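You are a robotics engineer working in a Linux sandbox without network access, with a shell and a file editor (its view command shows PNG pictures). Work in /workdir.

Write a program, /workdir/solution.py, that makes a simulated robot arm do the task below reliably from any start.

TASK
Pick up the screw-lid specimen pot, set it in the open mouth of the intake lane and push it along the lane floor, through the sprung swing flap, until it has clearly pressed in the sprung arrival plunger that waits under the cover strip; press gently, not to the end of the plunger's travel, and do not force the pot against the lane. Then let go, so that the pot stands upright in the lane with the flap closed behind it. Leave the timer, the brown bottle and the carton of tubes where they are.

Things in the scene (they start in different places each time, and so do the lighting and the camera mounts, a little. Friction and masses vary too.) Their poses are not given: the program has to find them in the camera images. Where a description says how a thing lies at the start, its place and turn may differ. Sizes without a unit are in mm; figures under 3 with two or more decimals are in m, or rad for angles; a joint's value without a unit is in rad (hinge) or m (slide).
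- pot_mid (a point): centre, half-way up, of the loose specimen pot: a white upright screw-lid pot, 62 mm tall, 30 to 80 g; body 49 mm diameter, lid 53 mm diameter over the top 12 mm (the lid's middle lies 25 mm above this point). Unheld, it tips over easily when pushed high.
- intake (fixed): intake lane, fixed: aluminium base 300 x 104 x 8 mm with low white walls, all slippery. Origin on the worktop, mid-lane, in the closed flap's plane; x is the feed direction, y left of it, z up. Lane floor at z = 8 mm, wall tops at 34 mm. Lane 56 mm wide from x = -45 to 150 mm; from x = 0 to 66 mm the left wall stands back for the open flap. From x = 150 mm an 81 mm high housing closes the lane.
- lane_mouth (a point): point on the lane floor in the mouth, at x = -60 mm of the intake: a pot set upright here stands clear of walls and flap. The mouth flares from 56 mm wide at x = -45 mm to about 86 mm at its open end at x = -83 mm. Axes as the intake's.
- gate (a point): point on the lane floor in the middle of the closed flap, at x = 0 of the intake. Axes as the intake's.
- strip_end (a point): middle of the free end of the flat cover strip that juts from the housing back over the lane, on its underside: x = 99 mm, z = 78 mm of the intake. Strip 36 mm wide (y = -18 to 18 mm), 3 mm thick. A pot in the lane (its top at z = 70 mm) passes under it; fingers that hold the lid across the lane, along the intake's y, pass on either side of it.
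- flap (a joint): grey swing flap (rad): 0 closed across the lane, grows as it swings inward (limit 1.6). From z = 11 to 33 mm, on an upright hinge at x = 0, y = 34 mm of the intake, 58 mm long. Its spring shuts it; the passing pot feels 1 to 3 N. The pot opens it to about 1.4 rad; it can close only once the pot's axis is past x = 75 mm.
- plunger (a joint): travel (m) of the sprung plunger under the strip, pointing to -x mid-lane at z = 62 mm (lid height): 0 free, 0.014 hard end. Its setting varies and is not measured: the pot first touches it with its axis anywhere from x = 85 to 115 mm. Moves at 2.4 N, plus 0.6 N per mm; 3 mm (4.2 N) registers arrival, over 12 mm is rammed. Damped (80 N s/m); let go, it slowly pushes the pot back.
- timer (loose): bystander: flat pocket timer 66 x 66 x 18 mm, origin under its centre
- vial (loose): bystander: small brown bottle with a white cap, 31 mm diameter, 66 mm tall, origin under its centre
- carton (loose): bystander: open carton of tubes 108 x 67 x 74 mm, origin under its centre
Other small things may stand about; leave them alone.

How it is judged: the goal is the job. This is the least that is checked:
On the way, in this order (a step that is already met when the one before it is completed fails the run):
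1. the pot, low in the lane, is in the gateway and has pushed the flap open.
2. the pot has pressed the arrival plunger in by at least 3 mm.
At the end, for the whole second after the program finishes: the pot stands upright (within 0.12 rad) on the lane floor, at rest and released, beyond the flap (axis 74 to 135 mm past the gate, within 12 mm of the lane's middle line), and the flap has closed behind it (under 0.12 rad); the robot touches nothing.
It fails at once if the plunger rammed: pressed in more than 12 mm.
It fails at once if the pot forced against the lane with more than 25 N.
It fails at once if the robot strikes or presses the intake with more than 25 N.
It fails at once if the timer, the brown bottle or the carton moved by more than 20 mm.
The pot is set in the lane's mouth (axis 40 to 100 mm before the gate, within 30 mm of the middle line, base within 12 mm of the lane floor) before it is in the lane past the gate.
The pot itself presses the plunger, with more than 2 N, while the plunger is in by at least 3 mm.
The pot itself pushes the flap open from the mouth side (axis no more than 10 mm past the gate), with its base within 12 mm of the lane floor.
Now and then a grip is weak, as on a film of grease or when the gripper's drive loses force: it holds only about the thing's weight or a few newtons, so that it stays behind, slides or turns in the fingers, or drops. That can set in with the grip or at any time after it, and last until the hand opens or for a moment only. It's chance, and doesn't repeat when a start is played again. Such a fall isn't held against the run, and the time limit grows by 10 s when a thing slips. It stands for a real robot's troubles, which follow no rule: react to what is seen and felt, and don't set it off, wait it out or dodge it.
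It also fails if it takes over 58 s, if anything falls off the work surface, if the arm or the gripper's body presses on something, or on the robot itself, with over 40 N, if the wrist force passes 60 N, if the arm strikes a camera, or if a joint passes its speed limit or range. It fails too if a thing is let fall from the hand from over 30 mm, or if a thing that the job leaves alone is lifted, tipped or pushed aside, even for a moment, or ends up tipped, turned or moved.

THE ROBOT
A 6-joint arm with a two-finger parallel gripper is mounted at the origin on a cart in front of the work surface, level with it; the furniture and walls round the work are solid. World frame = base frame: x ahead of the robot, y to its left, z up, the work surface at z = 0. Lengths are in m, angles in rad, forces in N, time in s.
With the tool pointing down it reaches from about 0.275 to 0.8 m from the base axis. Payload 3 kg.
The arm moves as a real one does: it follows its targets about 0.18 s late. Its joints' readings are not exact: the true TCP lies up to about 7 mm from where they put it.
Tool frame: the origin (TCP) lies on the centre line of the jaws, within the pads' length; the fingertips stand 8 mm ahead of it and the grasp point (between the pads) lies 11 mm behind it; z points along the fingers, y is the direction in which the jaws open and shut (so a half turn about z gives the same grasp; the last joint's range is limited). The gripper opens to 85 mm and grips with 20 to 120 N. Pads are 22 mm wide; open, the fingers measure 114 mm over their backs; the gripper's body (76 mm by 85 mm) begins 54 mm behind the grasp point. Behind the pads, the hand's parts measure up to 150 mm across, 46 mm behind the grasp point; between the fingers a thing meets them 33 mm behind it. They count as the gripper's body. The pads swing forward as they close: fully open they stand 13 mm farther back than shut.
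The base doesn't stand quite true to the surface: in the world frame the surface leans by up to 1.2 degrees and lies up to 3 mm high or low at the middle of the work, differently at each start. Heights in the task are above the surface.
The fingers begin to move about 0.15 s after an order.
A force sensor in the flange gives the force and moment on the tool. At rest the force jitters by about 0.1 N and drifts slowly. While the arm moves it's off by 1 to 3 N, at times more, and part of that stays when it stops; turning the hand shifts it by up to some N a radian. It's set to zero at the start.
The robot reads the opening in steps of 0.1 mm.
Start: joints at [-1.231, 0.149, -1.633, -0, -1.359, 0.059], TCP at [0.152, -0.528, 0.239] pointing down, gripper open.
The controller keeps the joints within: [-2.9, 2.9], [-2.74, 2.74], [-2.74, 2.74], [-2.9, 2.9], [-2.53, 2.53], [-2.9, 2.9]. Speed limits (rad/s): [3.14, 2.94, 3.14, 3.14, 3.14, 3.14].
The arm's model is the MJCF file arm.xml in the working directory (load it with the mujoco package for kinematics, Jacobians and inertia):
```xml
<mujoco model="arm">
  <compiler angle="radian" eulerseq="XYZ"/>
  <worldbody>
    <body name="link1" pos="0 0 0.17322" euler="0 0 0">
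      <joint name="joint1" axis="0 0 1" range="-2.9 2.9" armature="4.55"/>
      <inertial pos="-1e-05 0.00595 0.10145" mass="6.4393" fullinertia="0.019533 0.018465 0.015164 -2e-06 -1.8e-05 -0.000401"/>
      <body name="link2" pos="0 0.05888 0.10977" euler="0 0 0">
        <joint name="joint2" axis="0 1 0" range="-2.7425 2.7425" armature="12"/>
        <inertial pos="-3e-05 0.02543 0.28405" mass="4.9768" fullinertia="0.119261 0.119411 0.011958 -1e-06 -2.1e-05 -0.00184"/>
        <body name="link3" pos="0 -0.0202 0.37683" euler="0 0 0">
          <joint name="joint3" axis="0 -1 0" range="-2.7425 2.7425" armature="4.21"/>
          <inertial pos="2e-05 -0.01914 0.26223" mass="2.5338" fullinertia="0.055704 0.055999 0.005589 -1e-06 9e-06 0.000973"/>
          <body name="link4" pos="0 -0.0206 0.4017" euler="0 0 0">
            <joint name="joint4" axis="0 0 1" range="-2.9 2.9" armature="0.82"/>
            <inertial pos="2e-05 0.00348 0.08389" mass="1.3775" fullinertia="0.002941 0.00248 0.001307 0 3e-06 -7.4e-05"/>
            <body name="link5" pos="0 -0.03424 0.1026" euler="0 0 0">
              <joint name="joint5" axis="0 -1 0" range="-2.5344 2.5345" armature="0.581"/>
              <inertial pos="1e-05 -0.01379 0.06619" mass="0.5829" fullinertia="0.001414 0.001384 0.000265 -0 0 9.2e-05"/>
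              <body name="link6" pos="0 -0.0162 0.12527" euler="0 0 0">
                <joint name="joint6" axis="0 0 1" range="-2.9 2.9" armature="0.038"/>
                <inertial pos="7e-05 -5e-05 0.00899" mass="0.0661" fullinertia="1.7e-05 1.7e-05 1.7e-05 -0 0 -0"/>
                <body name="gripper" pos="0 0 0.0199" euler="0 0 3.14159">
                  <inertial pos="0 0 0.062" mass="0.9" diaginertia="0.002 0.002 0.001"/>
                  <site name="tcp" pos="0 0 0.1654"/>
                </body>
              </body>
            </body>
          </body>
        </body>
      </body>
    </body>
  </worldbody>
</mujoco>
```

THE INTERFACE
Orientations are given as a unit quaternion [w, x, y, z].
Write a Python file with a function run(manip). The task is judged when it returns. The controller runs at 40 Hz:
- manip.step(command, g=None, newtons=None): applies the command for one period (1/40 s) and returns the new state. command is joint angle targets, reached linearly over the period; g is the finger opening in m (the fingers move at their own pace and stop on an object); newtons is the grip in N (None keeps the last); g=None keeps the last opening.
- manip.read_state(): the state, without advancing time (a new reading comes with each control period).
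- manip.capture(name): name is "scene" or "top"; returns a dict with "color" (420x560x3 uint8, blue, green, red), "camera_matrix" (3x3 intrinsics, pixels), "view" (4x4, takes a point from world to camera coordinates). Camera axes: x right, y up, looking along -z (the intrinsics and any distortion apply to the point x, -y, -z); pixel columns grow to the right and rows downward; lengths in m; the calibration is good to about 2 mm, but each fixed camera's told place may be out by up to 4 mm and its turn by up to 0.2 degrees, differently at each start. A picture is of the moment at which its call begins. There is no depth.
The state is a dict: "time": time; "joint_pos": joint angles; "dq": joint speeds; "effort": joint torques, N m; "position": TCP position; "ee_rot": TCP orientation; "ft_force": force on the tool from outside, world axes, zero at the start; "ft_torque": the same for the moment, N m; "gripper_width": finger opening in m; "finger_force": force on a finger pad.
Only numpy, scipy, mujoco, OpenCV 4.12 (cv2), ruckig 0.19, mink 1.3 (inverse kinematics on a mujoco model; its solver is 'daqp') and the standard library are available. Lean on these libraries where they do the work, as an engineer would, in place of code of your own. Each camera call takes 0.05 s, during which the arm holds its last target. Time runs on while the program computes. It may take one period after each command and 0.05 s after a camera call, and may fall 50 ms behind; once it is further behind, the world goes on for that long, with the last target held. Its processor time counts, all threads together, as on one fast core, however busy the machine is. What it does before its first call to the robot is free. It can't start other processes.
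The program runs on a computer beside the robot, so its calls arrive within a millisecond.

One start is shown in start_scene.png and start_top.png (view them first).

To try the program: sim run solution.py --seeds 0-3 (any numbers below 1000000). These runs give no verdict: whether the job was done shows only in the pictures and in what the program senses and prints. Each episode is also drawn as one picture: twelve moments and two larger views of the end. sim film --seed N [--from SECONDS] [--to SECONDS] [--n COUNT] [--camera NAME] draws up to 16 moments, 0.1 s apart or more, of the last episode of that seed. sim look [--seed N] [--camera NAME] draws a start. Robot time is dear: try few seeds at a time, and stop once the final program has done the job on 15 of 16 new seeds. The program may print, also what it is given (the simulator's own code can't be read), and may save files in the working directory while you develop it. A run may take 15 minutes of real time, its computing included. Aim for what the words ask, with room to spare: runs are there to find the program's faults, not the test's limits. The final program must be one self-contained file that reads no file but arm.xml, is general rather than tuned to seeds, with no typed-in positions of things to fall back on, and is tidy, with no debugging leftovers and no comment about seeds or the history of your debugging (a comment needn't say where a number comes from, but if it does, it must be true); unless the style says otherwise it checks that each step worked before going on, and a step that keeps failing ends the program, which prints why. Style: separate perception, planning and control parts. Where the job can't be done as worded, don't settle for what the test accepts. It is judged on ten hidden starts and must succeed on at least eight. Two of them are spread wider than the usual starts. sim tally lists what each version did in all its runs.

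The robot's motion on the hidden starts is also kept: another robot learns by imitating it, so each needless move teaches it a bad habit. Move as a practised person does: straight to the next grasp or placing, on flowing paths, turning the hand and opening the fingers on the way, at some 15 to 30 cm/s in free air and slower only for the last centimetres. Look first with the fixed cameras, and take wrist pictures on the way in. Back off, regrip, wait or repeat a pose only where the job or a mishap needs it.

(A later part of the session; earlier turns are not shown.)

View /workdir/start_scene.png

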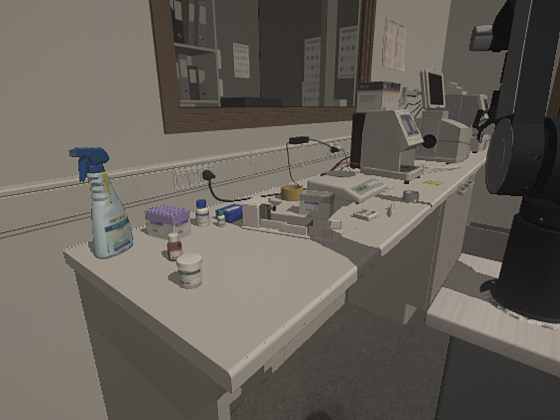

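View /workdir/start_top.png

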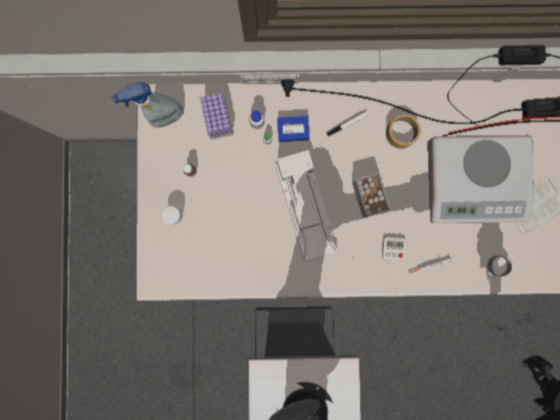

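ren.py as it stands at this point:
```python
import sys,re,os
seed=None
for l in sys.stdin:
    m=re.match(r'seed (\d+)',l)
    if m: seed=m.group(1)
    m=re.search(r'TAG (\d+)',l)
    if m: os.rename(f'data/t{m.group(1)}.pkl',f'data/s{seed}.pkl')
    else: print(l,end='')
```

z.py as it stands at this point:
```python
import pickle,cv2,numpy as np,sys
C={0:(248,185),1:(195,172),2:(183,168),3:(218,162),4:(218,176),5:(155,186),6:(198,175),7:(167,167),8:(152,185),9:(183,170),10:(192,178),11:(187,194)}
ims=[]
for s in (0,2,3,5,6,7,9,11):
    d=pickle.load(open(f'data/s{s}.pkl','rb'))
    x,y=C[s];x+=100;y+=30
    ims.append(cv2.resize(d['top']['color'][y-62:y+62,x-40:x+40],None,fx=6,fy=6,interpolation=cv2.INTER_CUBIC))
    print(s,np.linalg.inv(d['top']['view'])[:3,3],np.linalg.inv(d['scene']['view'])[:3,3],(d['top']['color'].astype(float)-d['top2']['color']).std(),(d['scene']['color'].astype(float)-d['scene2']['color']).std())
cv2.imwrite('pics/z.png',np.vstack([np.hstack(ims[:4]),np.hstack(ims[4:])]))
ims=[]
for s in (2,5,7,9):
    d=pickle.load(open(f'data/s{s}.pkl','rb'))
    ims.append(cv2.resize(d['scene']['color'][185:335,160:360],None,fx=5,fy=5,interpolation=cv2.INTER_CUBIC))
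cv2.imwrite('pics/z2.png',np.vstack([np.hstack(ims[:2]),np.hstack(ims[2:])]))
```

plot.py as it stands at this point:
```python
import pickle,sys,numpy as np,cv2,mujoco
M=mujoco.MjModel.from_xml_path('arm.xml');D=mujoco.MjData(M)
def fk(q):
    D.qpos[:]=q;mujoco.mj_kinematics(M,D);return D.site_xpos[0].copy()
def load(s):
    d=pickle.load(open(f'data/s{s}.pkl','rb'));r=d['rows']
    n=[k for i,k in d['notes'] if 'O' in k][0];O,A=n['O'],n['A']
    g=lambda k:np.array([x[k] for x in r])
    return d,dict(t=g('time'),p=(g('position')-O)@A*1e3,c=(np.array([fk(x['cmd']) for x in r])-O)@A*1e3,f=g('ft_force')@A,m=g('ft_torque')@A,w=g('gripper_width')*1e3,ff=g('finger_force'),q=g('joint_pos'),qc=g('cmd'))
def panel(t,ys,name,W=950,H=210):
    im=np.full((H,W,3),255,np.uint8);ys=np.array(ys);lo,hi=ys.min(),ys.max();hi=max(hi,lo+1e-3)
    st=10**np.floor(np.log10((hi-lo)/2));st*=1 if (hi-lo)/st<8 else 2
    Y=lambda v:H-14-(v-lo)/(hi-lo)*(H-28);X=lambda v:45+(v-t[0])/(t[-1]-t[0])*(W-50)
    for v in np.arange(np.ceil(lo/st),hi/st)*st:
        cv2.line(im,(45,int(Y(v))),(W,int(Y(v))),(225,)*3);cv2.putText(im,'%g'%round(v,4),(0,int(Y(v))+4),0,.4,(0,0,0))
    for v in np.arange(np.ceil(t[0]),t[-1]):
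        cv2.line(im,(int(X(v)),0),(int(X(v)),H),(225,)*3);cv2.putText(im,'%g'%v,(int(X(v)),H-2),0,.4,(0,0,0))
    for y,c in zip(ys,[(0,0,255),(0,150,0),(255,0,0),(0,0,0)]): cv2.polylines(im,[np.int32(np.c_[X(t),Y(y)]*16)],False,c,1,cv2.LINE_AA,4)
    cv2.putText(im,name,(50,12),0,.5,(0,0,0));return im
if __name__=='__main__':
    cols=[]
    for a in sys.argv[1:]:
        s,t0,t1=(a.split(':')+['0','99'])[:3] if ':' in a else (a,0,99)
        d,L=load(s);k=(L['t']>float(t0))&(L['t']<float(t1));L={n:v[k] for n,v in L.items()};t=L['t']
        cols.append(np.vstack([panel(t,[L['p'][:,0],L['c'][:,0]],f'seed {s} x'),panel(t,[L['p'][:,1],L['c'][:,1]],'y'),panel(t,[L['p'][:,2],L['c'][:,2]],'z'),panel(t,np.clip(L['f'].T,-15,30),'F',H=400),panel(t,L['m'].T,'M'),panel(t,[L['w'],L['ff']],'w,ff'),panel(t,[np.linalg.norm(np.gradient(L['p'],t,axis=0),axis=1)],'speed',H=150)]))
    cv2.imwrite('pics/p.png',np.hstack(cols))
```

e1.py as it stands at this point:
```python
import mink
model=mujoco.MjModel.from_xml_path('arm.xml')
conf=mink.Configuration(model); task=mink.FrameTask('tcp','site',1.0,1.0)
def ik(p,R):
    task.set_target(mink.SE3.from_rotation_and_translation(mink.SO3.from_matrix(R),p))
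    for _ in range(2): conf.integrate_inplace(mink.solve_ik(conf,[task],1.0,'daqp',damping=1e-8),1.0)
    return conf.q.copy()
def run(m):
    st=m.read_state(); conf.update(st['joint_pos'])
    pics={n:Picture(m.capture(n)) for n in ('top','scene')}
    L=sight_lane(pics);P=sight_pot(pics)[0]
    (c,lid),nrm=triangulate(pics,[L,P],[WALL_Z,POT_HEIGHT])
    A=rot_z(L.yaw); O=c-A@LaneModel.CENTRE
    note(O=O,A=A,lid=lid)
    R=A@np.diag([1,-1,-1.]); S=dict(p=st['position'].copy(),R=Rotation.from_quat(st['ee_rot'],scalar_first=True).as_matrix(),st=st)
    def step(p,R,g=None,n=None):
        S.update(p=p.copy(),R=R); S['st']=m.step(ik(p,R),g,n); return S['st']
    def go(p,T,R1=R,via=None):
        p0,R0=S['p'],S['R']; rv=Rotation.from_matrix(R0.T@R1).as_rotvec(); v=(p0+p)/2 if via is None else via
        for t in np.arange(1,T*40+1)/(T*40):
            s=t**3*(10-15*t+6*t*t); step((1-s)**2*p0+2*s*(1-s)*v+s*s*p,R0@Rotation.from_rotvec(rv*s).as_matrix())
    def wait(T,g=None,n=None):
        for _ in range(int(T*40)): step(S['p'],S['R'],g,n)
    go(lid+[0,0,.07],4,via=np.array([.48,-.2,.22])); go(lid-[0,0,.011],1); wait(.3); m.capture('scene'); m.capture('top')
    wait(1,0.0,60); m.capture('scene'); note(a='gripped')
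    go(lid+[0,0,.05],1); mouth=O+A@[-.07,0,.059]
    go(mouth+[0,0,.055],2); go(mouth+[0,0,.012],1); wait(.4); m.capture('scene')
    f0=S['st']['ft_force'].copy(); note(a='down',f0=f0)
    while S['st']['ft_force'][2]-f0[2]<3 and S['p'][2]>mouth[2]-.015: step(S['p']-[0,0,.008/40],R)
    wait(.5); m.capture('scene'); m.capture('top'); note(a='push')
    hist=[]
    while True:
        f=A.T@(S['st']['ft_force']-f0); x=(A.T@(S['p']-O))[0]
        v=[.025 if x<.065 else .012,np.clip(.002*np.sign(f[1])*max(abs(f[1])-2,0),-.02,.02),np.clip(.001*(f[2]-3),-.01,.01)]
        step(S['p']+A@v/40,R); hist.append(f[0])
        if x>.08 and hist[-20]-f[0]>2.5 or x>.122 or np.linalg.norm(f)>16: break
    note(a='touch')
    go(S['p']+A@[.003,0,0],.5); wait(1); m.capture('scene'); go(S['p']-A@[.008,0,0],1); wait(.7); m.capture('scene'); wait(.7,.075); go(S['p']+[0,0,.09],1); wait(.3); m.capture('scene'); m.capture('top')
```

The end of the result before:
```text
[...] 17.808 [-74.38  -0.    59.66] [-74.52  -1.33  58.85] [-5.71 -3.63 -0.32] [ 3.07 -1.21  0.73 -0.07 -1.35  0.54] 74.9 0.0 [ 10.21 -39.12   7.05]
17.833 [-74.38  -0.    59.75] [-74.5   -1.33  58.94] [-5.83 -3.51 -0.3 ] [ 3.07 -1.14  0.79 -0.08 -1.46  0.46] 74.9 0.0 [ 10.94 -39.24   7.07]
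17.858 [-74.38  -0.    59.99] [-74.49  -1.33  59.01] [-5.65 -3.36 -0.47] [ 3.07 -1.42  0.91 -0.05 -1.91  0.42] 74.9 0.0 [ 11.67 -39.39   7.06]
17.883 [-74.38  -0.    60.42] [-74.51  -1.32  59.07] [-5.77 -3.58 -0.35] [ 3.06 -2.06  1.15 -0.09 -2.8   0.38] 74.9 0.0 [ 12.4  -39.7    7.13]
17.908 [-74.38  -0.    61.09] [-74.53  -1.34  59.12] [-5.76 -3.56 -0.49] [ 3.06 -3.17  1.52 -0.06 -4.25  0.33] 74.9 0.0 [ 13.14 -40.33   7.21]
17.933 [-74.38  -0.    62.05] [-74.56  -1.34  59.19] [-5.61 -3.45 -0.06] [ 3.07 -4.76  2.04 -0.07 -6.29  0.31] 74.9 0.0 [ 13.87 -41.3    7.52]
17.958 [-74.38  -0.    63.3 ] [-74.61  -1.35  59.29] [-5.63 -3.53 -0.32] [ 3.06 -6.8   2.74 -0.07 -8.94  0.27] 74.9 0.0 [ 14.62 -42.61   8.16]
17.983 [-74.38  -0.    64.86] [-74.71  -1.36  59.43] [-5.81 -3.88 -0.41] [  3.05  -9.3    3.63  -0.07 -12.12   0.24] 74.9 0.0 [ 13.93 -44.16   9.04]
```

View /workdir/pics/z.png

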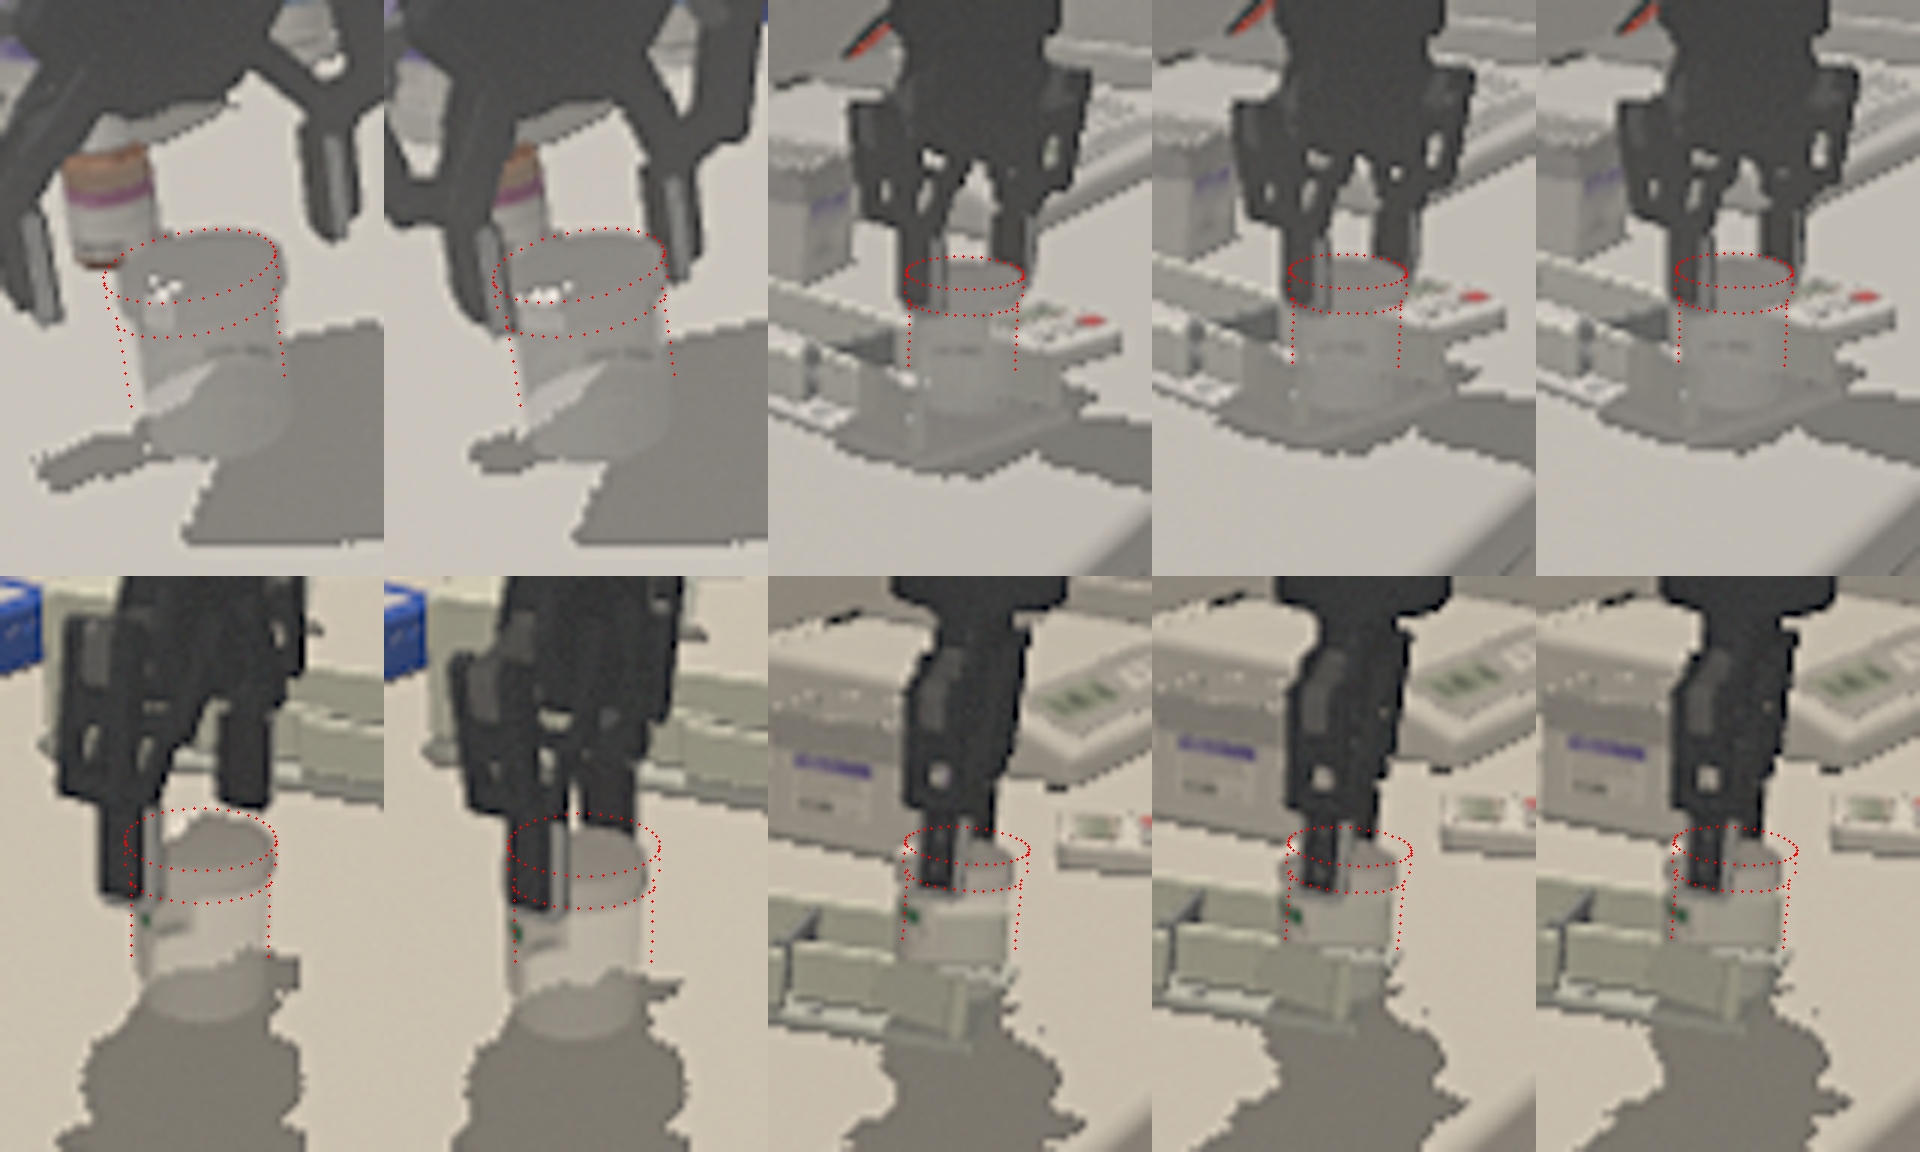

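```bash
cd /workdir; python - <<'E'
import pickle,sys
exec(open('p_head.py').read()+open('p_per.py').read())
tl=[]
for s in (0,1):
    d=pickle.load(open(f'data/s{s}.pkl','rb'))
    for n,st,c in [x for x in d['shots'][2:] if x[0]=='top'][:2]:
        p=Picture(c);P=st['position'];u,v=p.project(P).astype(int);w=60;h=50;k=7
        im=cv2.resize(cv2.getRectSubPix(p.color,(2*w,2*h),(u-.5,v-.5)),None,fx=k,fy=k,interpolation=cv2.INTER_CUBIC)
        im=np.uint8(255*(im/255)**.7)
        l=P+[0,0,.011]
        for q in p.project(l+pot_edges(p,l)[0]): cv2.circle(im,tuple(np.round((q-[u-w,v-h]+.5)*k-.5).astype(int)),1,(0,0,255),-1)
        tl.append(im)
cv2.imwrite('pics/z.png',np.vstack([np.hstack(tl[:2]),np.hstack(tl[2:])]))
from plot import *
from scipy.signal import lsim
from scipy.optimize import least_squares
np.set_printoptions(precision=3,suppress=True,linewidth=200)
for s in (0,1):
  d,L=load(s);t=L['t'];k=t<5.9
  tt=np.arange(t[0],5.9,.002)
  for j in (0,1,2,4,5):
    def res(x):
        u=np.interp(tt-x[0],t,L['qc'][:,j]);u0=u[0]
        y=lsim(([1],[x[1]*x[2],x[1]+x[2],1]),u-u0,tt-tt[0])[1]+u0
        return np.interp(t[k],tt,y)-L['q'][k,j]
    r=least_squares(res,[.05,.1,.02],bounds=(1e-3,.3));print(s,j,r.x,r.fun.std()*1e3)
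d,L=load(0);ef=np.array([r['effort'] for r in d['rows']]);k=L['t']<13;t=L['t'][k]
dq=np.array([r['dq'] for r in d['rows']])
ims=[]
for j in (0,1,2,4):
    e=np.interp(t-.17,L['t'],L['qc'][:,j])-L['q'][k,j]
    g=[]
    for q in L['q'][k]:
        D.qpos[:]=q;mujoco.mj_forward(M,D);g.append(D.qfrc_bias[j])
    ims.append(np.hstack([panel(t,[e*1e3,dq[k,j]*10],f'j{j} err mrad, 10dq',H=300),panel(t,[ef[k,j],ef[k,j]-g],'eff',H=300)]))
cv2.imwrite('pics/p.png',np.vstack(ims))
E
```

View /workdir/pics/z.png

View /workdir/pics/p.png

```text
0 0 [0.069 0.052 0.052] 1.0790573375397177
0 1 [0.134 0.06  0.001] 3.382142216629752
0 2 [0.132 0.057 0.001] 2.8823961881675055
0 4 [0.125 0.055 0.001] 2.210249480306692
0 5 [0.059 0.096 0.015] 0.2588087714898125
1 0 [0.07  0.053 0.049] 0.9237465496770431
1 1 [0.19  0.003 0.001] 3.968829450116021
1 2 [0.183 0.001 0.001] 3.511798557413969
1 4 [0.082 0.088 0.001] 0.6075717883683321
1 5 [0.07  0.112 0.001] 0.5731827393339166
```

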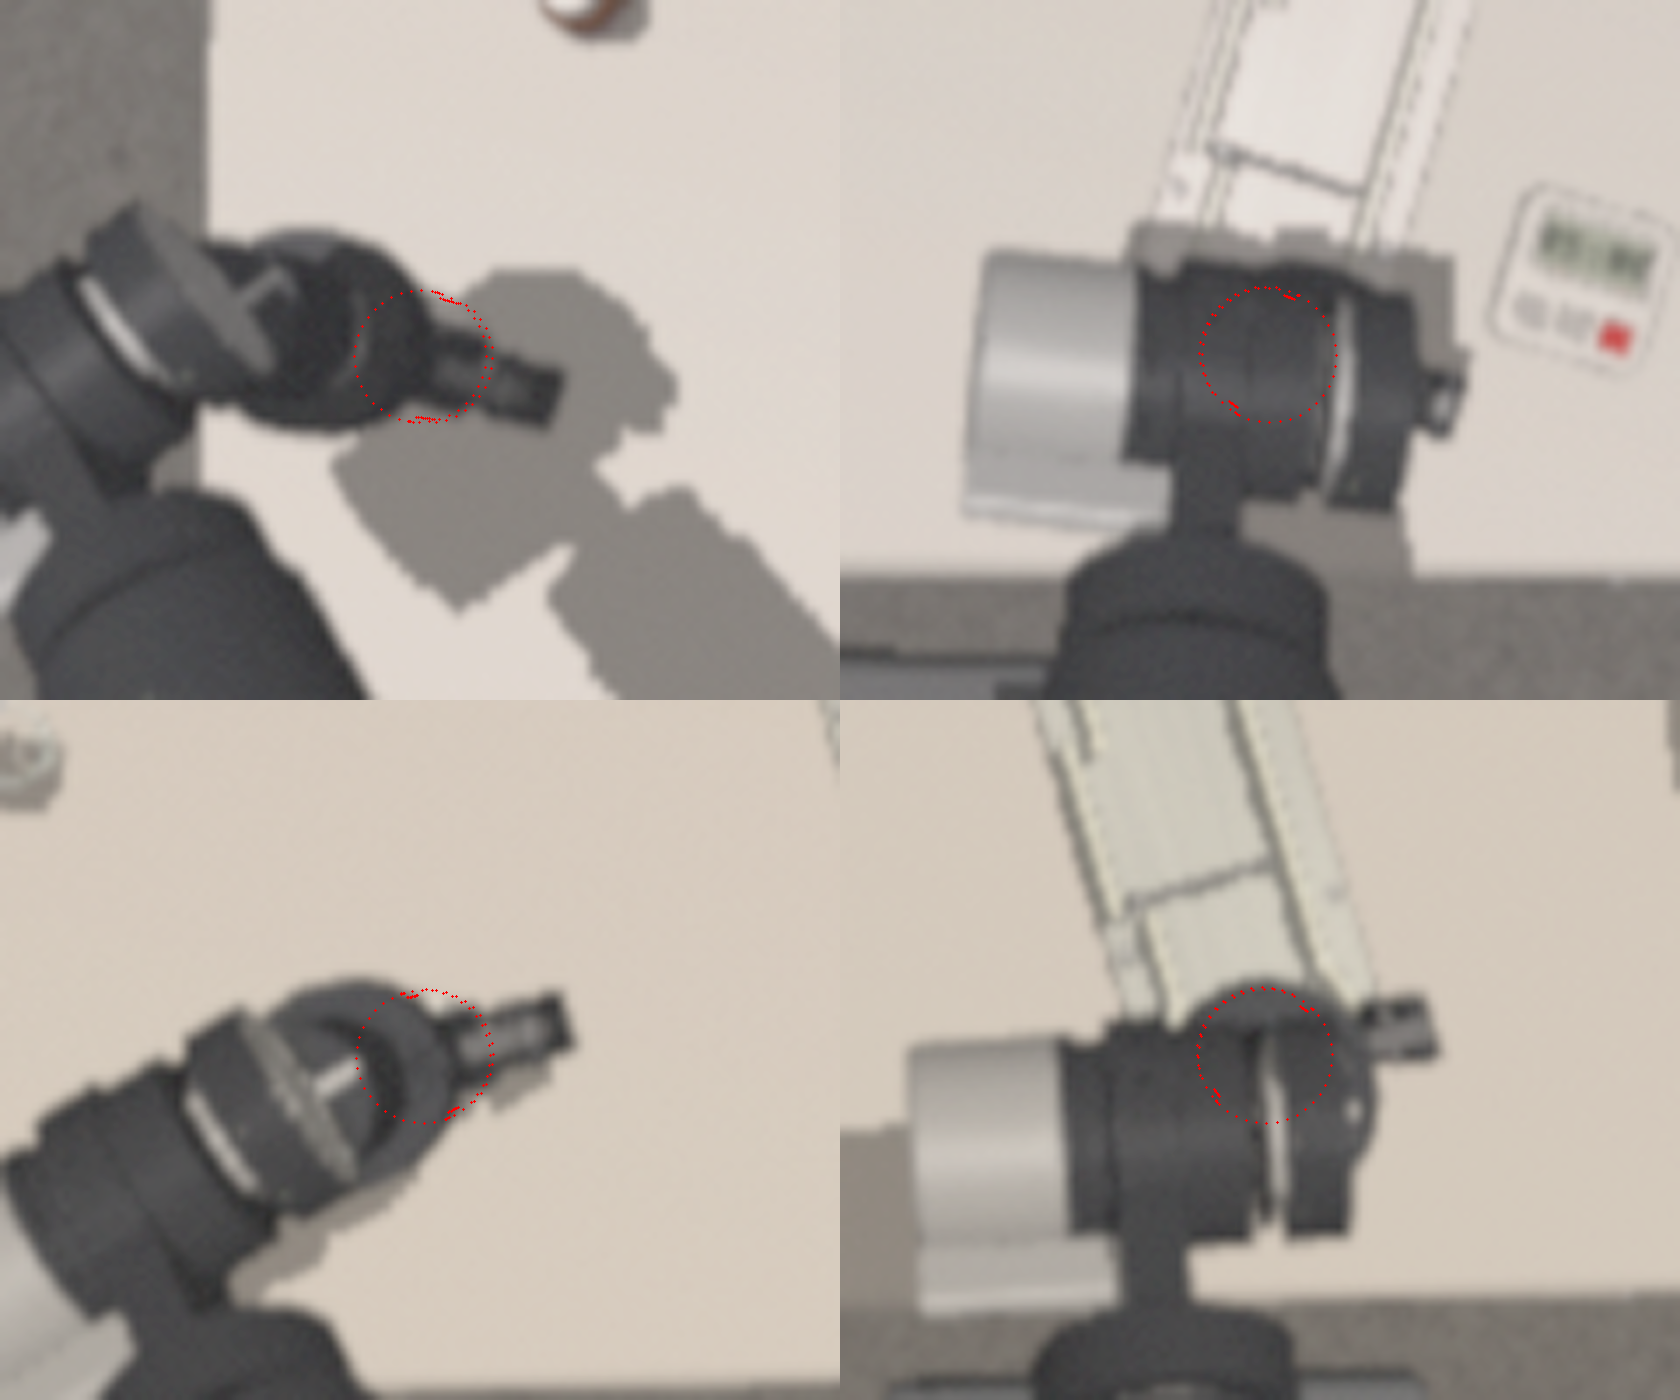

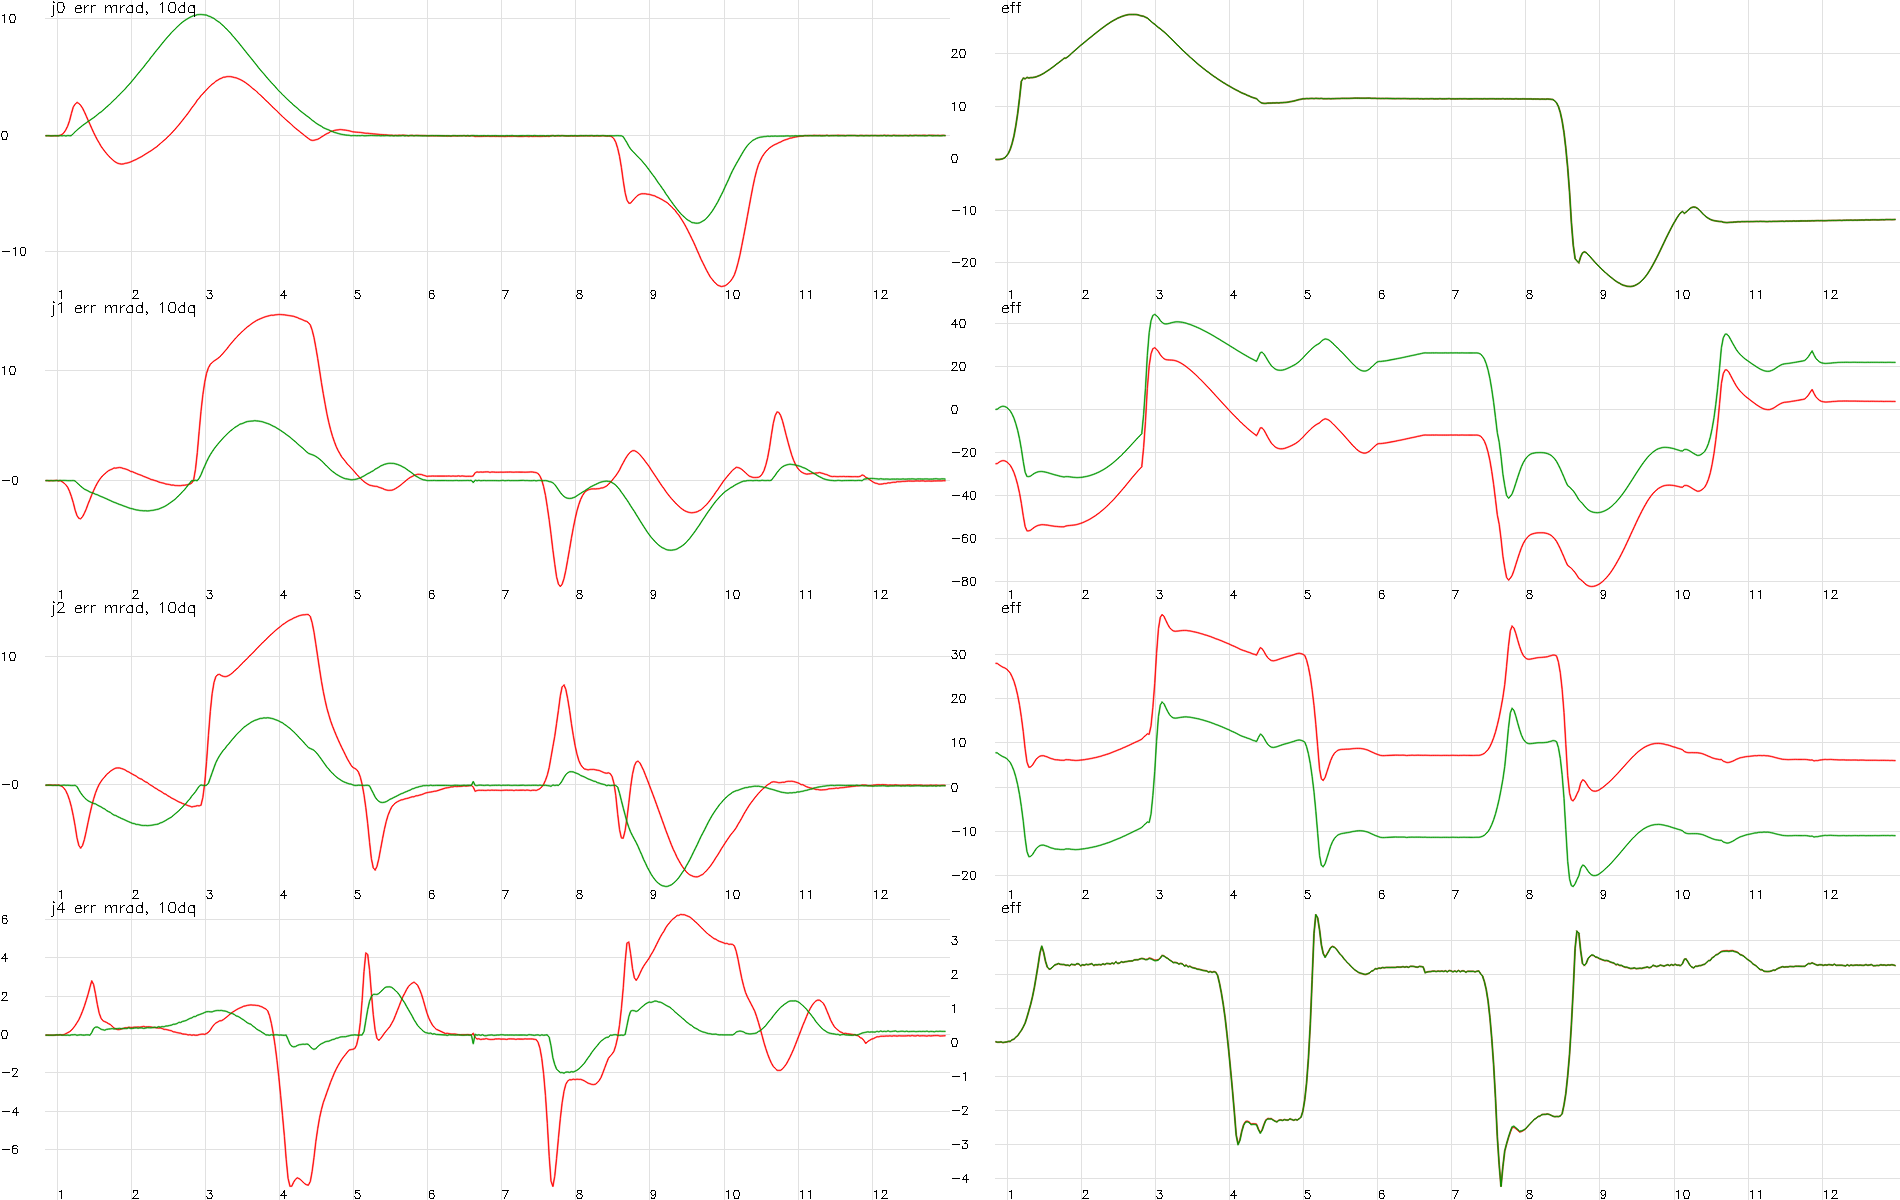

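```bash
cd /workdir; cp data/s0.pkl data/e0.pkl; cp data/s1.pkl data/e1.pkl; python - <<'E'
s=open('e1.py').read()
s=s[:s.index("    go(lid+[0,0,.07]")]+'''
    eye=pics['scene'].eye; P=np.array([.36,.40,.06]); b=np.arctan2(*(P-eye)[1::-1])
    F=lambda a:rot_z(a)@np.diag([1,-1,-1.])
    go(P+[0,0,.08],3.5,F(b),via=np.array([.45,-.1,.26])); go(P,.8,F(b))
    for a in b+np.radians([0,45,90,135,180]):
        go(P,.7,F(a)); wait(.35); m.capture('scene'); m.capture('top')
'''
open('e2.py','w').write(s)
E
cat p_head.py p_per.py e2.py dbg.py > x2.py; sim run x2.py --seeds 6 | python ren.py; cp data/s6.pkl data/e6.pkl; cat > hv.py <<'E'
import pickle,sys
exec(open('p_head.py').read()+open('p_per.py').read())
d=pickle.load(open('data/e6.pkl','rb'));sh=d['shots'][2:];tl=[]
for i,ax in ((0,1),(8,1),(4,0),(5,2)):
    n,st,c=sh[i];p=Picture(c);R=Rotation.from_quat(st['ee_rot'],scalar_first=True).as_matrix()
    U,V=np.meshgrid(np.arange(-.09,.09,.0002),np.arange(-.12,.02,.0002))
    P=np.zeros(U.shape+(3,))
    if ax<2: P[...,ax]=U;P[...,2]=V
    else: P[...,1]=U;P[...,0]=V+.05;P[...,2]=-.057
    uv=p.project(st['position']+P@R.T).astype(np.float32)
    im=cv2.remap(p.color,uv,None,cv2.INTER_CUBIC);im=np.uint8(255*(im/255)**.6)
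    for k in range(0,900,50): cv2.line(im,(k,0),(k,700),(0,0,255) if k==450 else (255,200,0))
    for k in range(0,700,50): cv2.line(im,(0,k),(900,k),(0,0,255) if k==(600 if ax<2 else 350) else (255,200,0))
    tl.append(im[:700,:900])
cv2.imwrite('pics/z.png',np.vstack([np.hstack(tl[:2]),np.hstack(tl[2:])]))
E
python hv.py
```

View /workdir/pics/z.png

```text
seed 6: ran (11.74 s, 0.29 s of it while the program computed)
  peaks (forces smoothed over 0.04 s; joint_speed as a share of its limit): {'wrist_N': 1.01, 'joint_speed': 0.58}
  printed:
seed 6 drawn, picture: /workdir/pics/film_15_6.png
1 run
```

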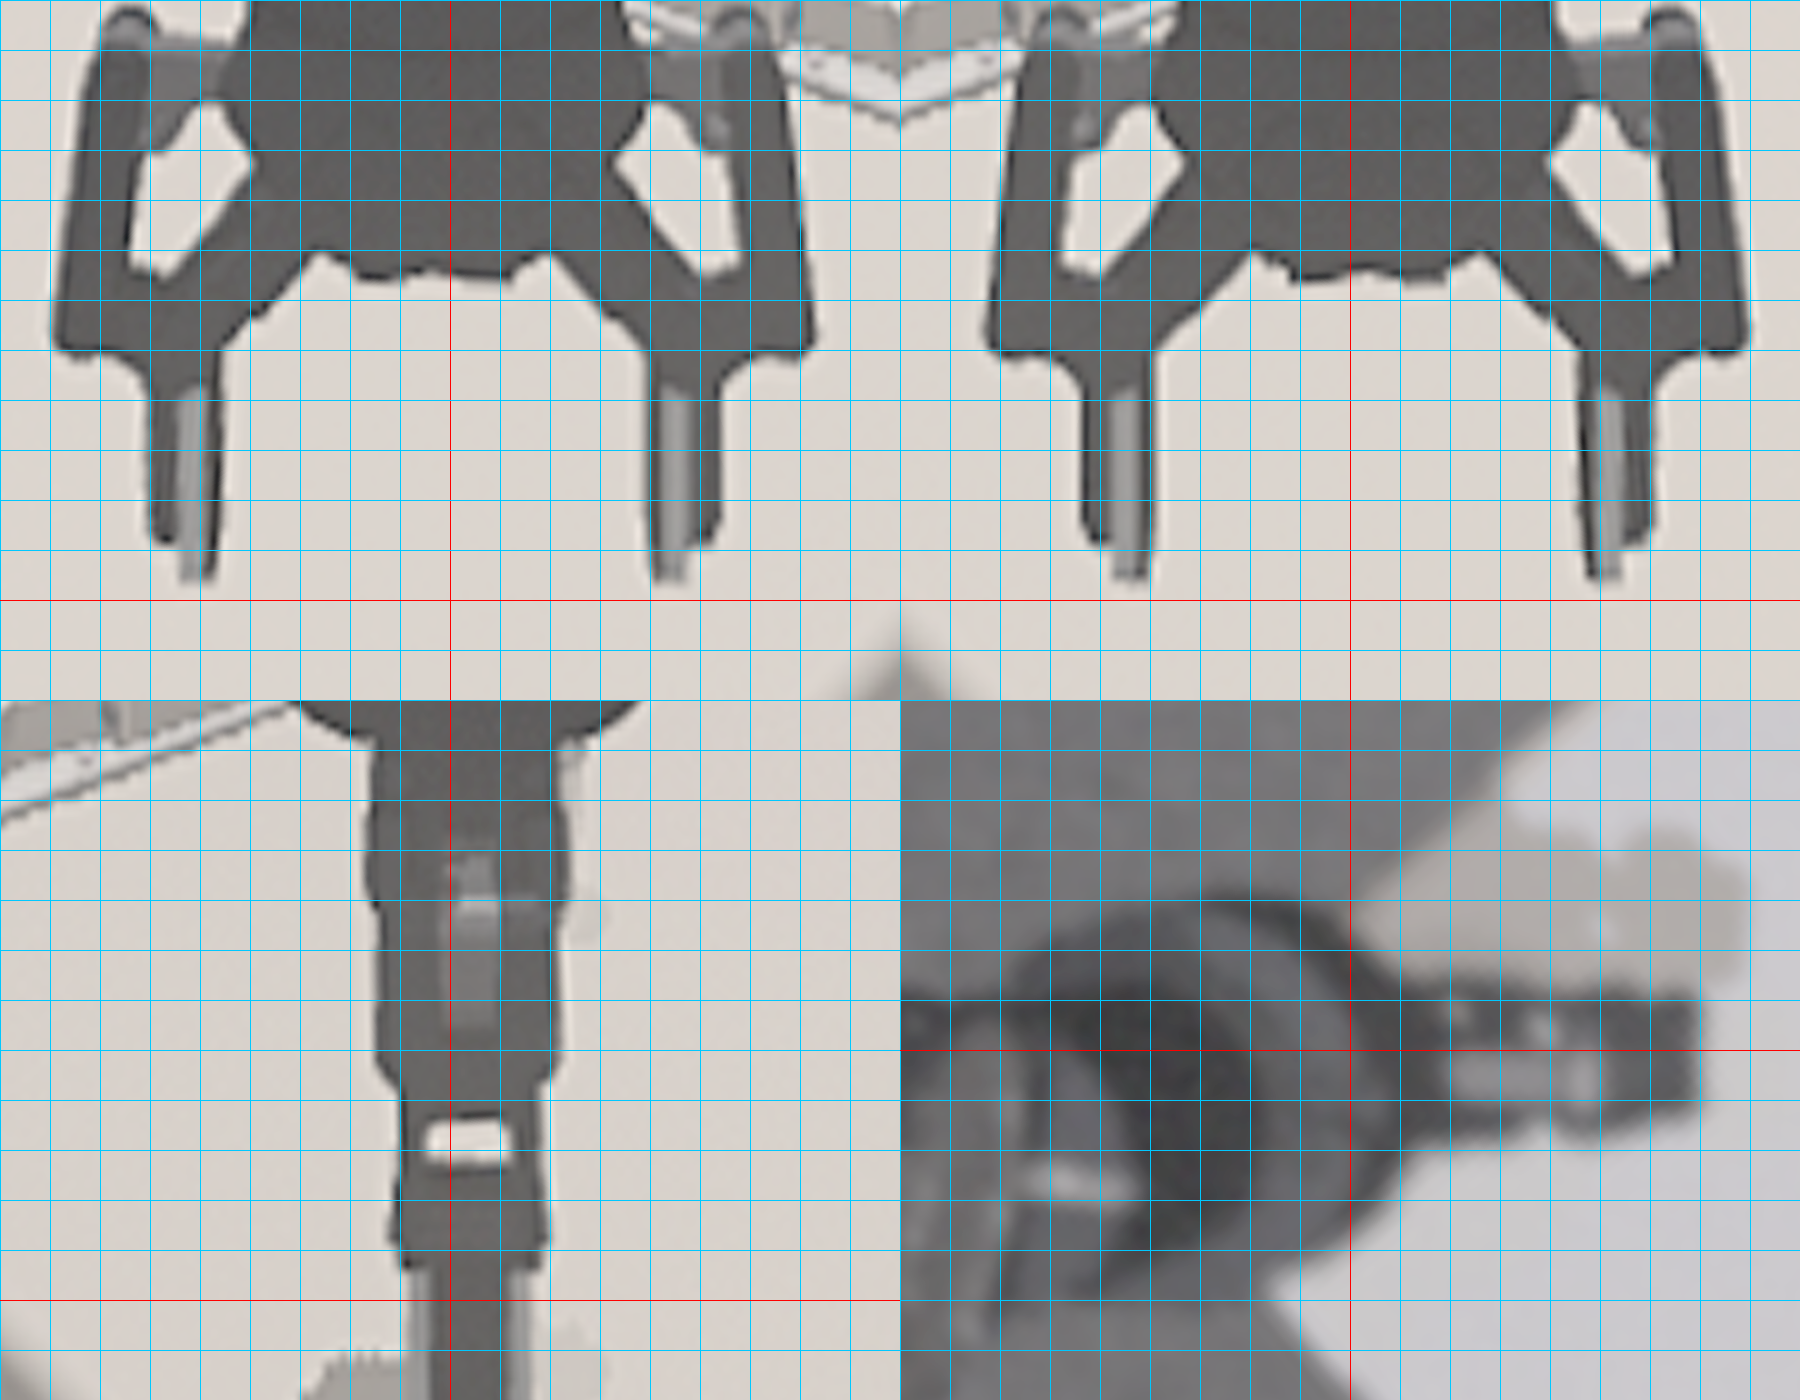

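```bash
cd /workdir; cat > p_hand.py <<'E'
class HandModel:
    """The fully open hand as convex parts in the tool frame, for finding its dark outline."""

    CENTRE = np.array([0.0, 0.0, -0.045])
    # half-width along x, then the outline in (y, z); mm, mirrored for the other finger
    FINGER = [
        (11.0, box(42.7, 50, -43, -5)),
        (10.0, box(43, 57, -56, -12)),
        (13.5, [(43, -52), (74, -52), (75.5, -58), (73, -64), (43, -64)]),
        (13.5, [(62, -58), (75.5, -58), (68, -106), (56, -106)]),
        (18.0, [(43, -54), (52, -63), (19, -102), (9, -93)]),
    ]

    def __init__(self):
        self.fingers = [np.array([(x, side * y, z) for x in (-half, half) for y, z in outline]) / 1000
                        for half, outline in self.FINGER for side in (-1, 1)]
        rings = [circle(radius, 16)[0] + z * UP for radius, z in ((0.03, -0.075), (0.05, -0.12), (0.05, -0.3))]
        knuckles = np.array([(x, y, z) for x in (-18, 18) for y, z in box(-72, 72, -118, -92)]) / 1000
        self.rest = [np.vstack(rings), knuckles]

    def outline(self, picture, position, rotation, zoom=4):
        """Pixels on the fingers' outline, relative to the centre's, and their outward normals."""
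        middle = picture.project(position + rotation @ self.CENTRE)
        size = 160 * zoom
        fingers, rest = np.zeros((2, size, size), np.uint8)
        for mask, parts in ((fingers, self.fingers), (rest, self.rest)):
            for part in parts:
                pixels = (picture.project(position + part @ rotation.T) - middle) * zoom + size / 2
                cv2.fillConvexPoly(mask, cv2.convexHull(np.round(pixels).astype(np.int32)), 255)
        contours = cv2.findContours(fingers, cv2.RETR_LIST, cv2.CHAIN_APPROX_NONE)[0]
        cols, rows = np.vstack(contours)[::zoom, 0].T
        soft = cv2.GaussianBlur(fingers, (0, 0), zoom / 2).astype(np.float32)
        normals = unit(np.c_[soft[rows, cols - 1] - soft[rows, cols + 1], soft[rows - 1, cols] - soft[rows + 1, cols]])
        free = rest[rows, cols] == 0
        return (np.c_[cols, rows][free] - size / 2) / zoom, normals[free]

    def sight(self, picture, position, rotation):
        """(score, point): where the camera places the centre of the hand that is read to be at this pose."""
        pixels, normals = self.outline(picture, position, rotation)
        grey = np.clip(cv2.cvtColor(picture.color, cv2.COLOR_BGR2GRAY), 45, 150).astype(np.float32)

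        def fitness(centres, _):
            edge = picture.project(centres) + pixels
            inside, outside = (picture.sample(grey, edge + side * normals) for side in (-0.8, 0.8))
            return np.mean((outside - inside) / (inside + 45), axis=-1)

        return align(picture, fitness, position + rotation @ self.CENTRE, 0.018)[:2]

E
cat > th.py <<'E'
import pickle,sys,time
exec(open('p_head.py').read()+open('p_per.py').read()+open('p_hand.py').read())
np.set_printoptions(precision=1,suppress=True)
H=HandModel();tl=[]
for f in sys.argv[1:]:
  d=pickle.load(open(f'data/{f}.pkl','rb'))
  for n,st,c in d['shots'][2:]:
    if st['gripper_width']<.084: continue
    p=Picture(c);R=Rotation.from_quat(st['ee_rot'],scalar_first=True).as_matrix();P=st['position']
    t=time.process_time();sc,pt=H.sight(p,P,R);t=time.process_time()-t
    print(f,n,'%.2f %.3f'%(sc,t),P*1e3,(pt-P-R@H.CENTRE)*1e3)
    u,v=p.project(pt).astype(int);w=48;h=40;k=5
    im=cv2.resize(cv2.getRectSubPix(p.color,(2*w,2*h),(u-.5,v-.5)),None,fx=k,fy=k,interpolation=cv2.INTER_CUBIC)
    for q in p.project(pt)+H.outline(p,P,R)[0]: cv2.circle(im,tuple(np.round((q-[u-w,v-h]+.5)*k-.5).astype(int)),1,(0,0,255),-1)
    tl.append(im)
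tl+=[tl[0]*0]*(-len(tl)%4)
cv2.imwrite('pics/z.png',np.vstack([np.hstack(tl[i:i+4]) for i in range(0,min(len(tl),16),4)]))
E
python th.py e6 e0 e1
```

View /workdir/pics/z.png

```text
e6 scene 0.48 0.057 [360.1 400.1  60.3] [4.3 1.  3.6]
e6 top 0.29 0.015 [360.1 400.   60.3] [-4.1  5.9  2.1]
e6 scene 0.47 0.032 [359.9 399.8  59.6] [ 3.6 -0.3  4.4]
e6 top 0.44 0.014 [359.9 399.8  59.6] [-5.2  5.   1.9]
e6 scene 0.27 0.019 [359.9 399.8  59.6] [5.  0.7 4.5]
e6 top 0.42 0.014 [359.9 399.8  59.6] [-2.1  5.8  1.8]
e6 scene 0.45 0.027 [359.5 400.2  59.6] [4.7 0.8 4.2]
e6 top 0.36 0.013 [359.5 400.2  59.6] [-4.9  6.   2.2]
e6 scene 0.49 0.035 [359.5 400.2  59.6] [4.2 1.2 3.2]
e6 top 0.30 0.013 [359.5 400.2  59.6] [-4.2  5.7  2. ]
e0 scene 0.42 0.020 [555.8 375.6  54.3] [ 0.6 -1.2  2.7]
e0 top 0.30 0.013 [555.8 375.6  54.2] [2.3 7.2 1.8]
e1 scene 0.40 0.009 [463.6 246.1  51.8] [3.  2.  0.9]
e1 top 0.56 0.007 [463.6 246.1  51.7] [-6.5 11.   1.8]
```

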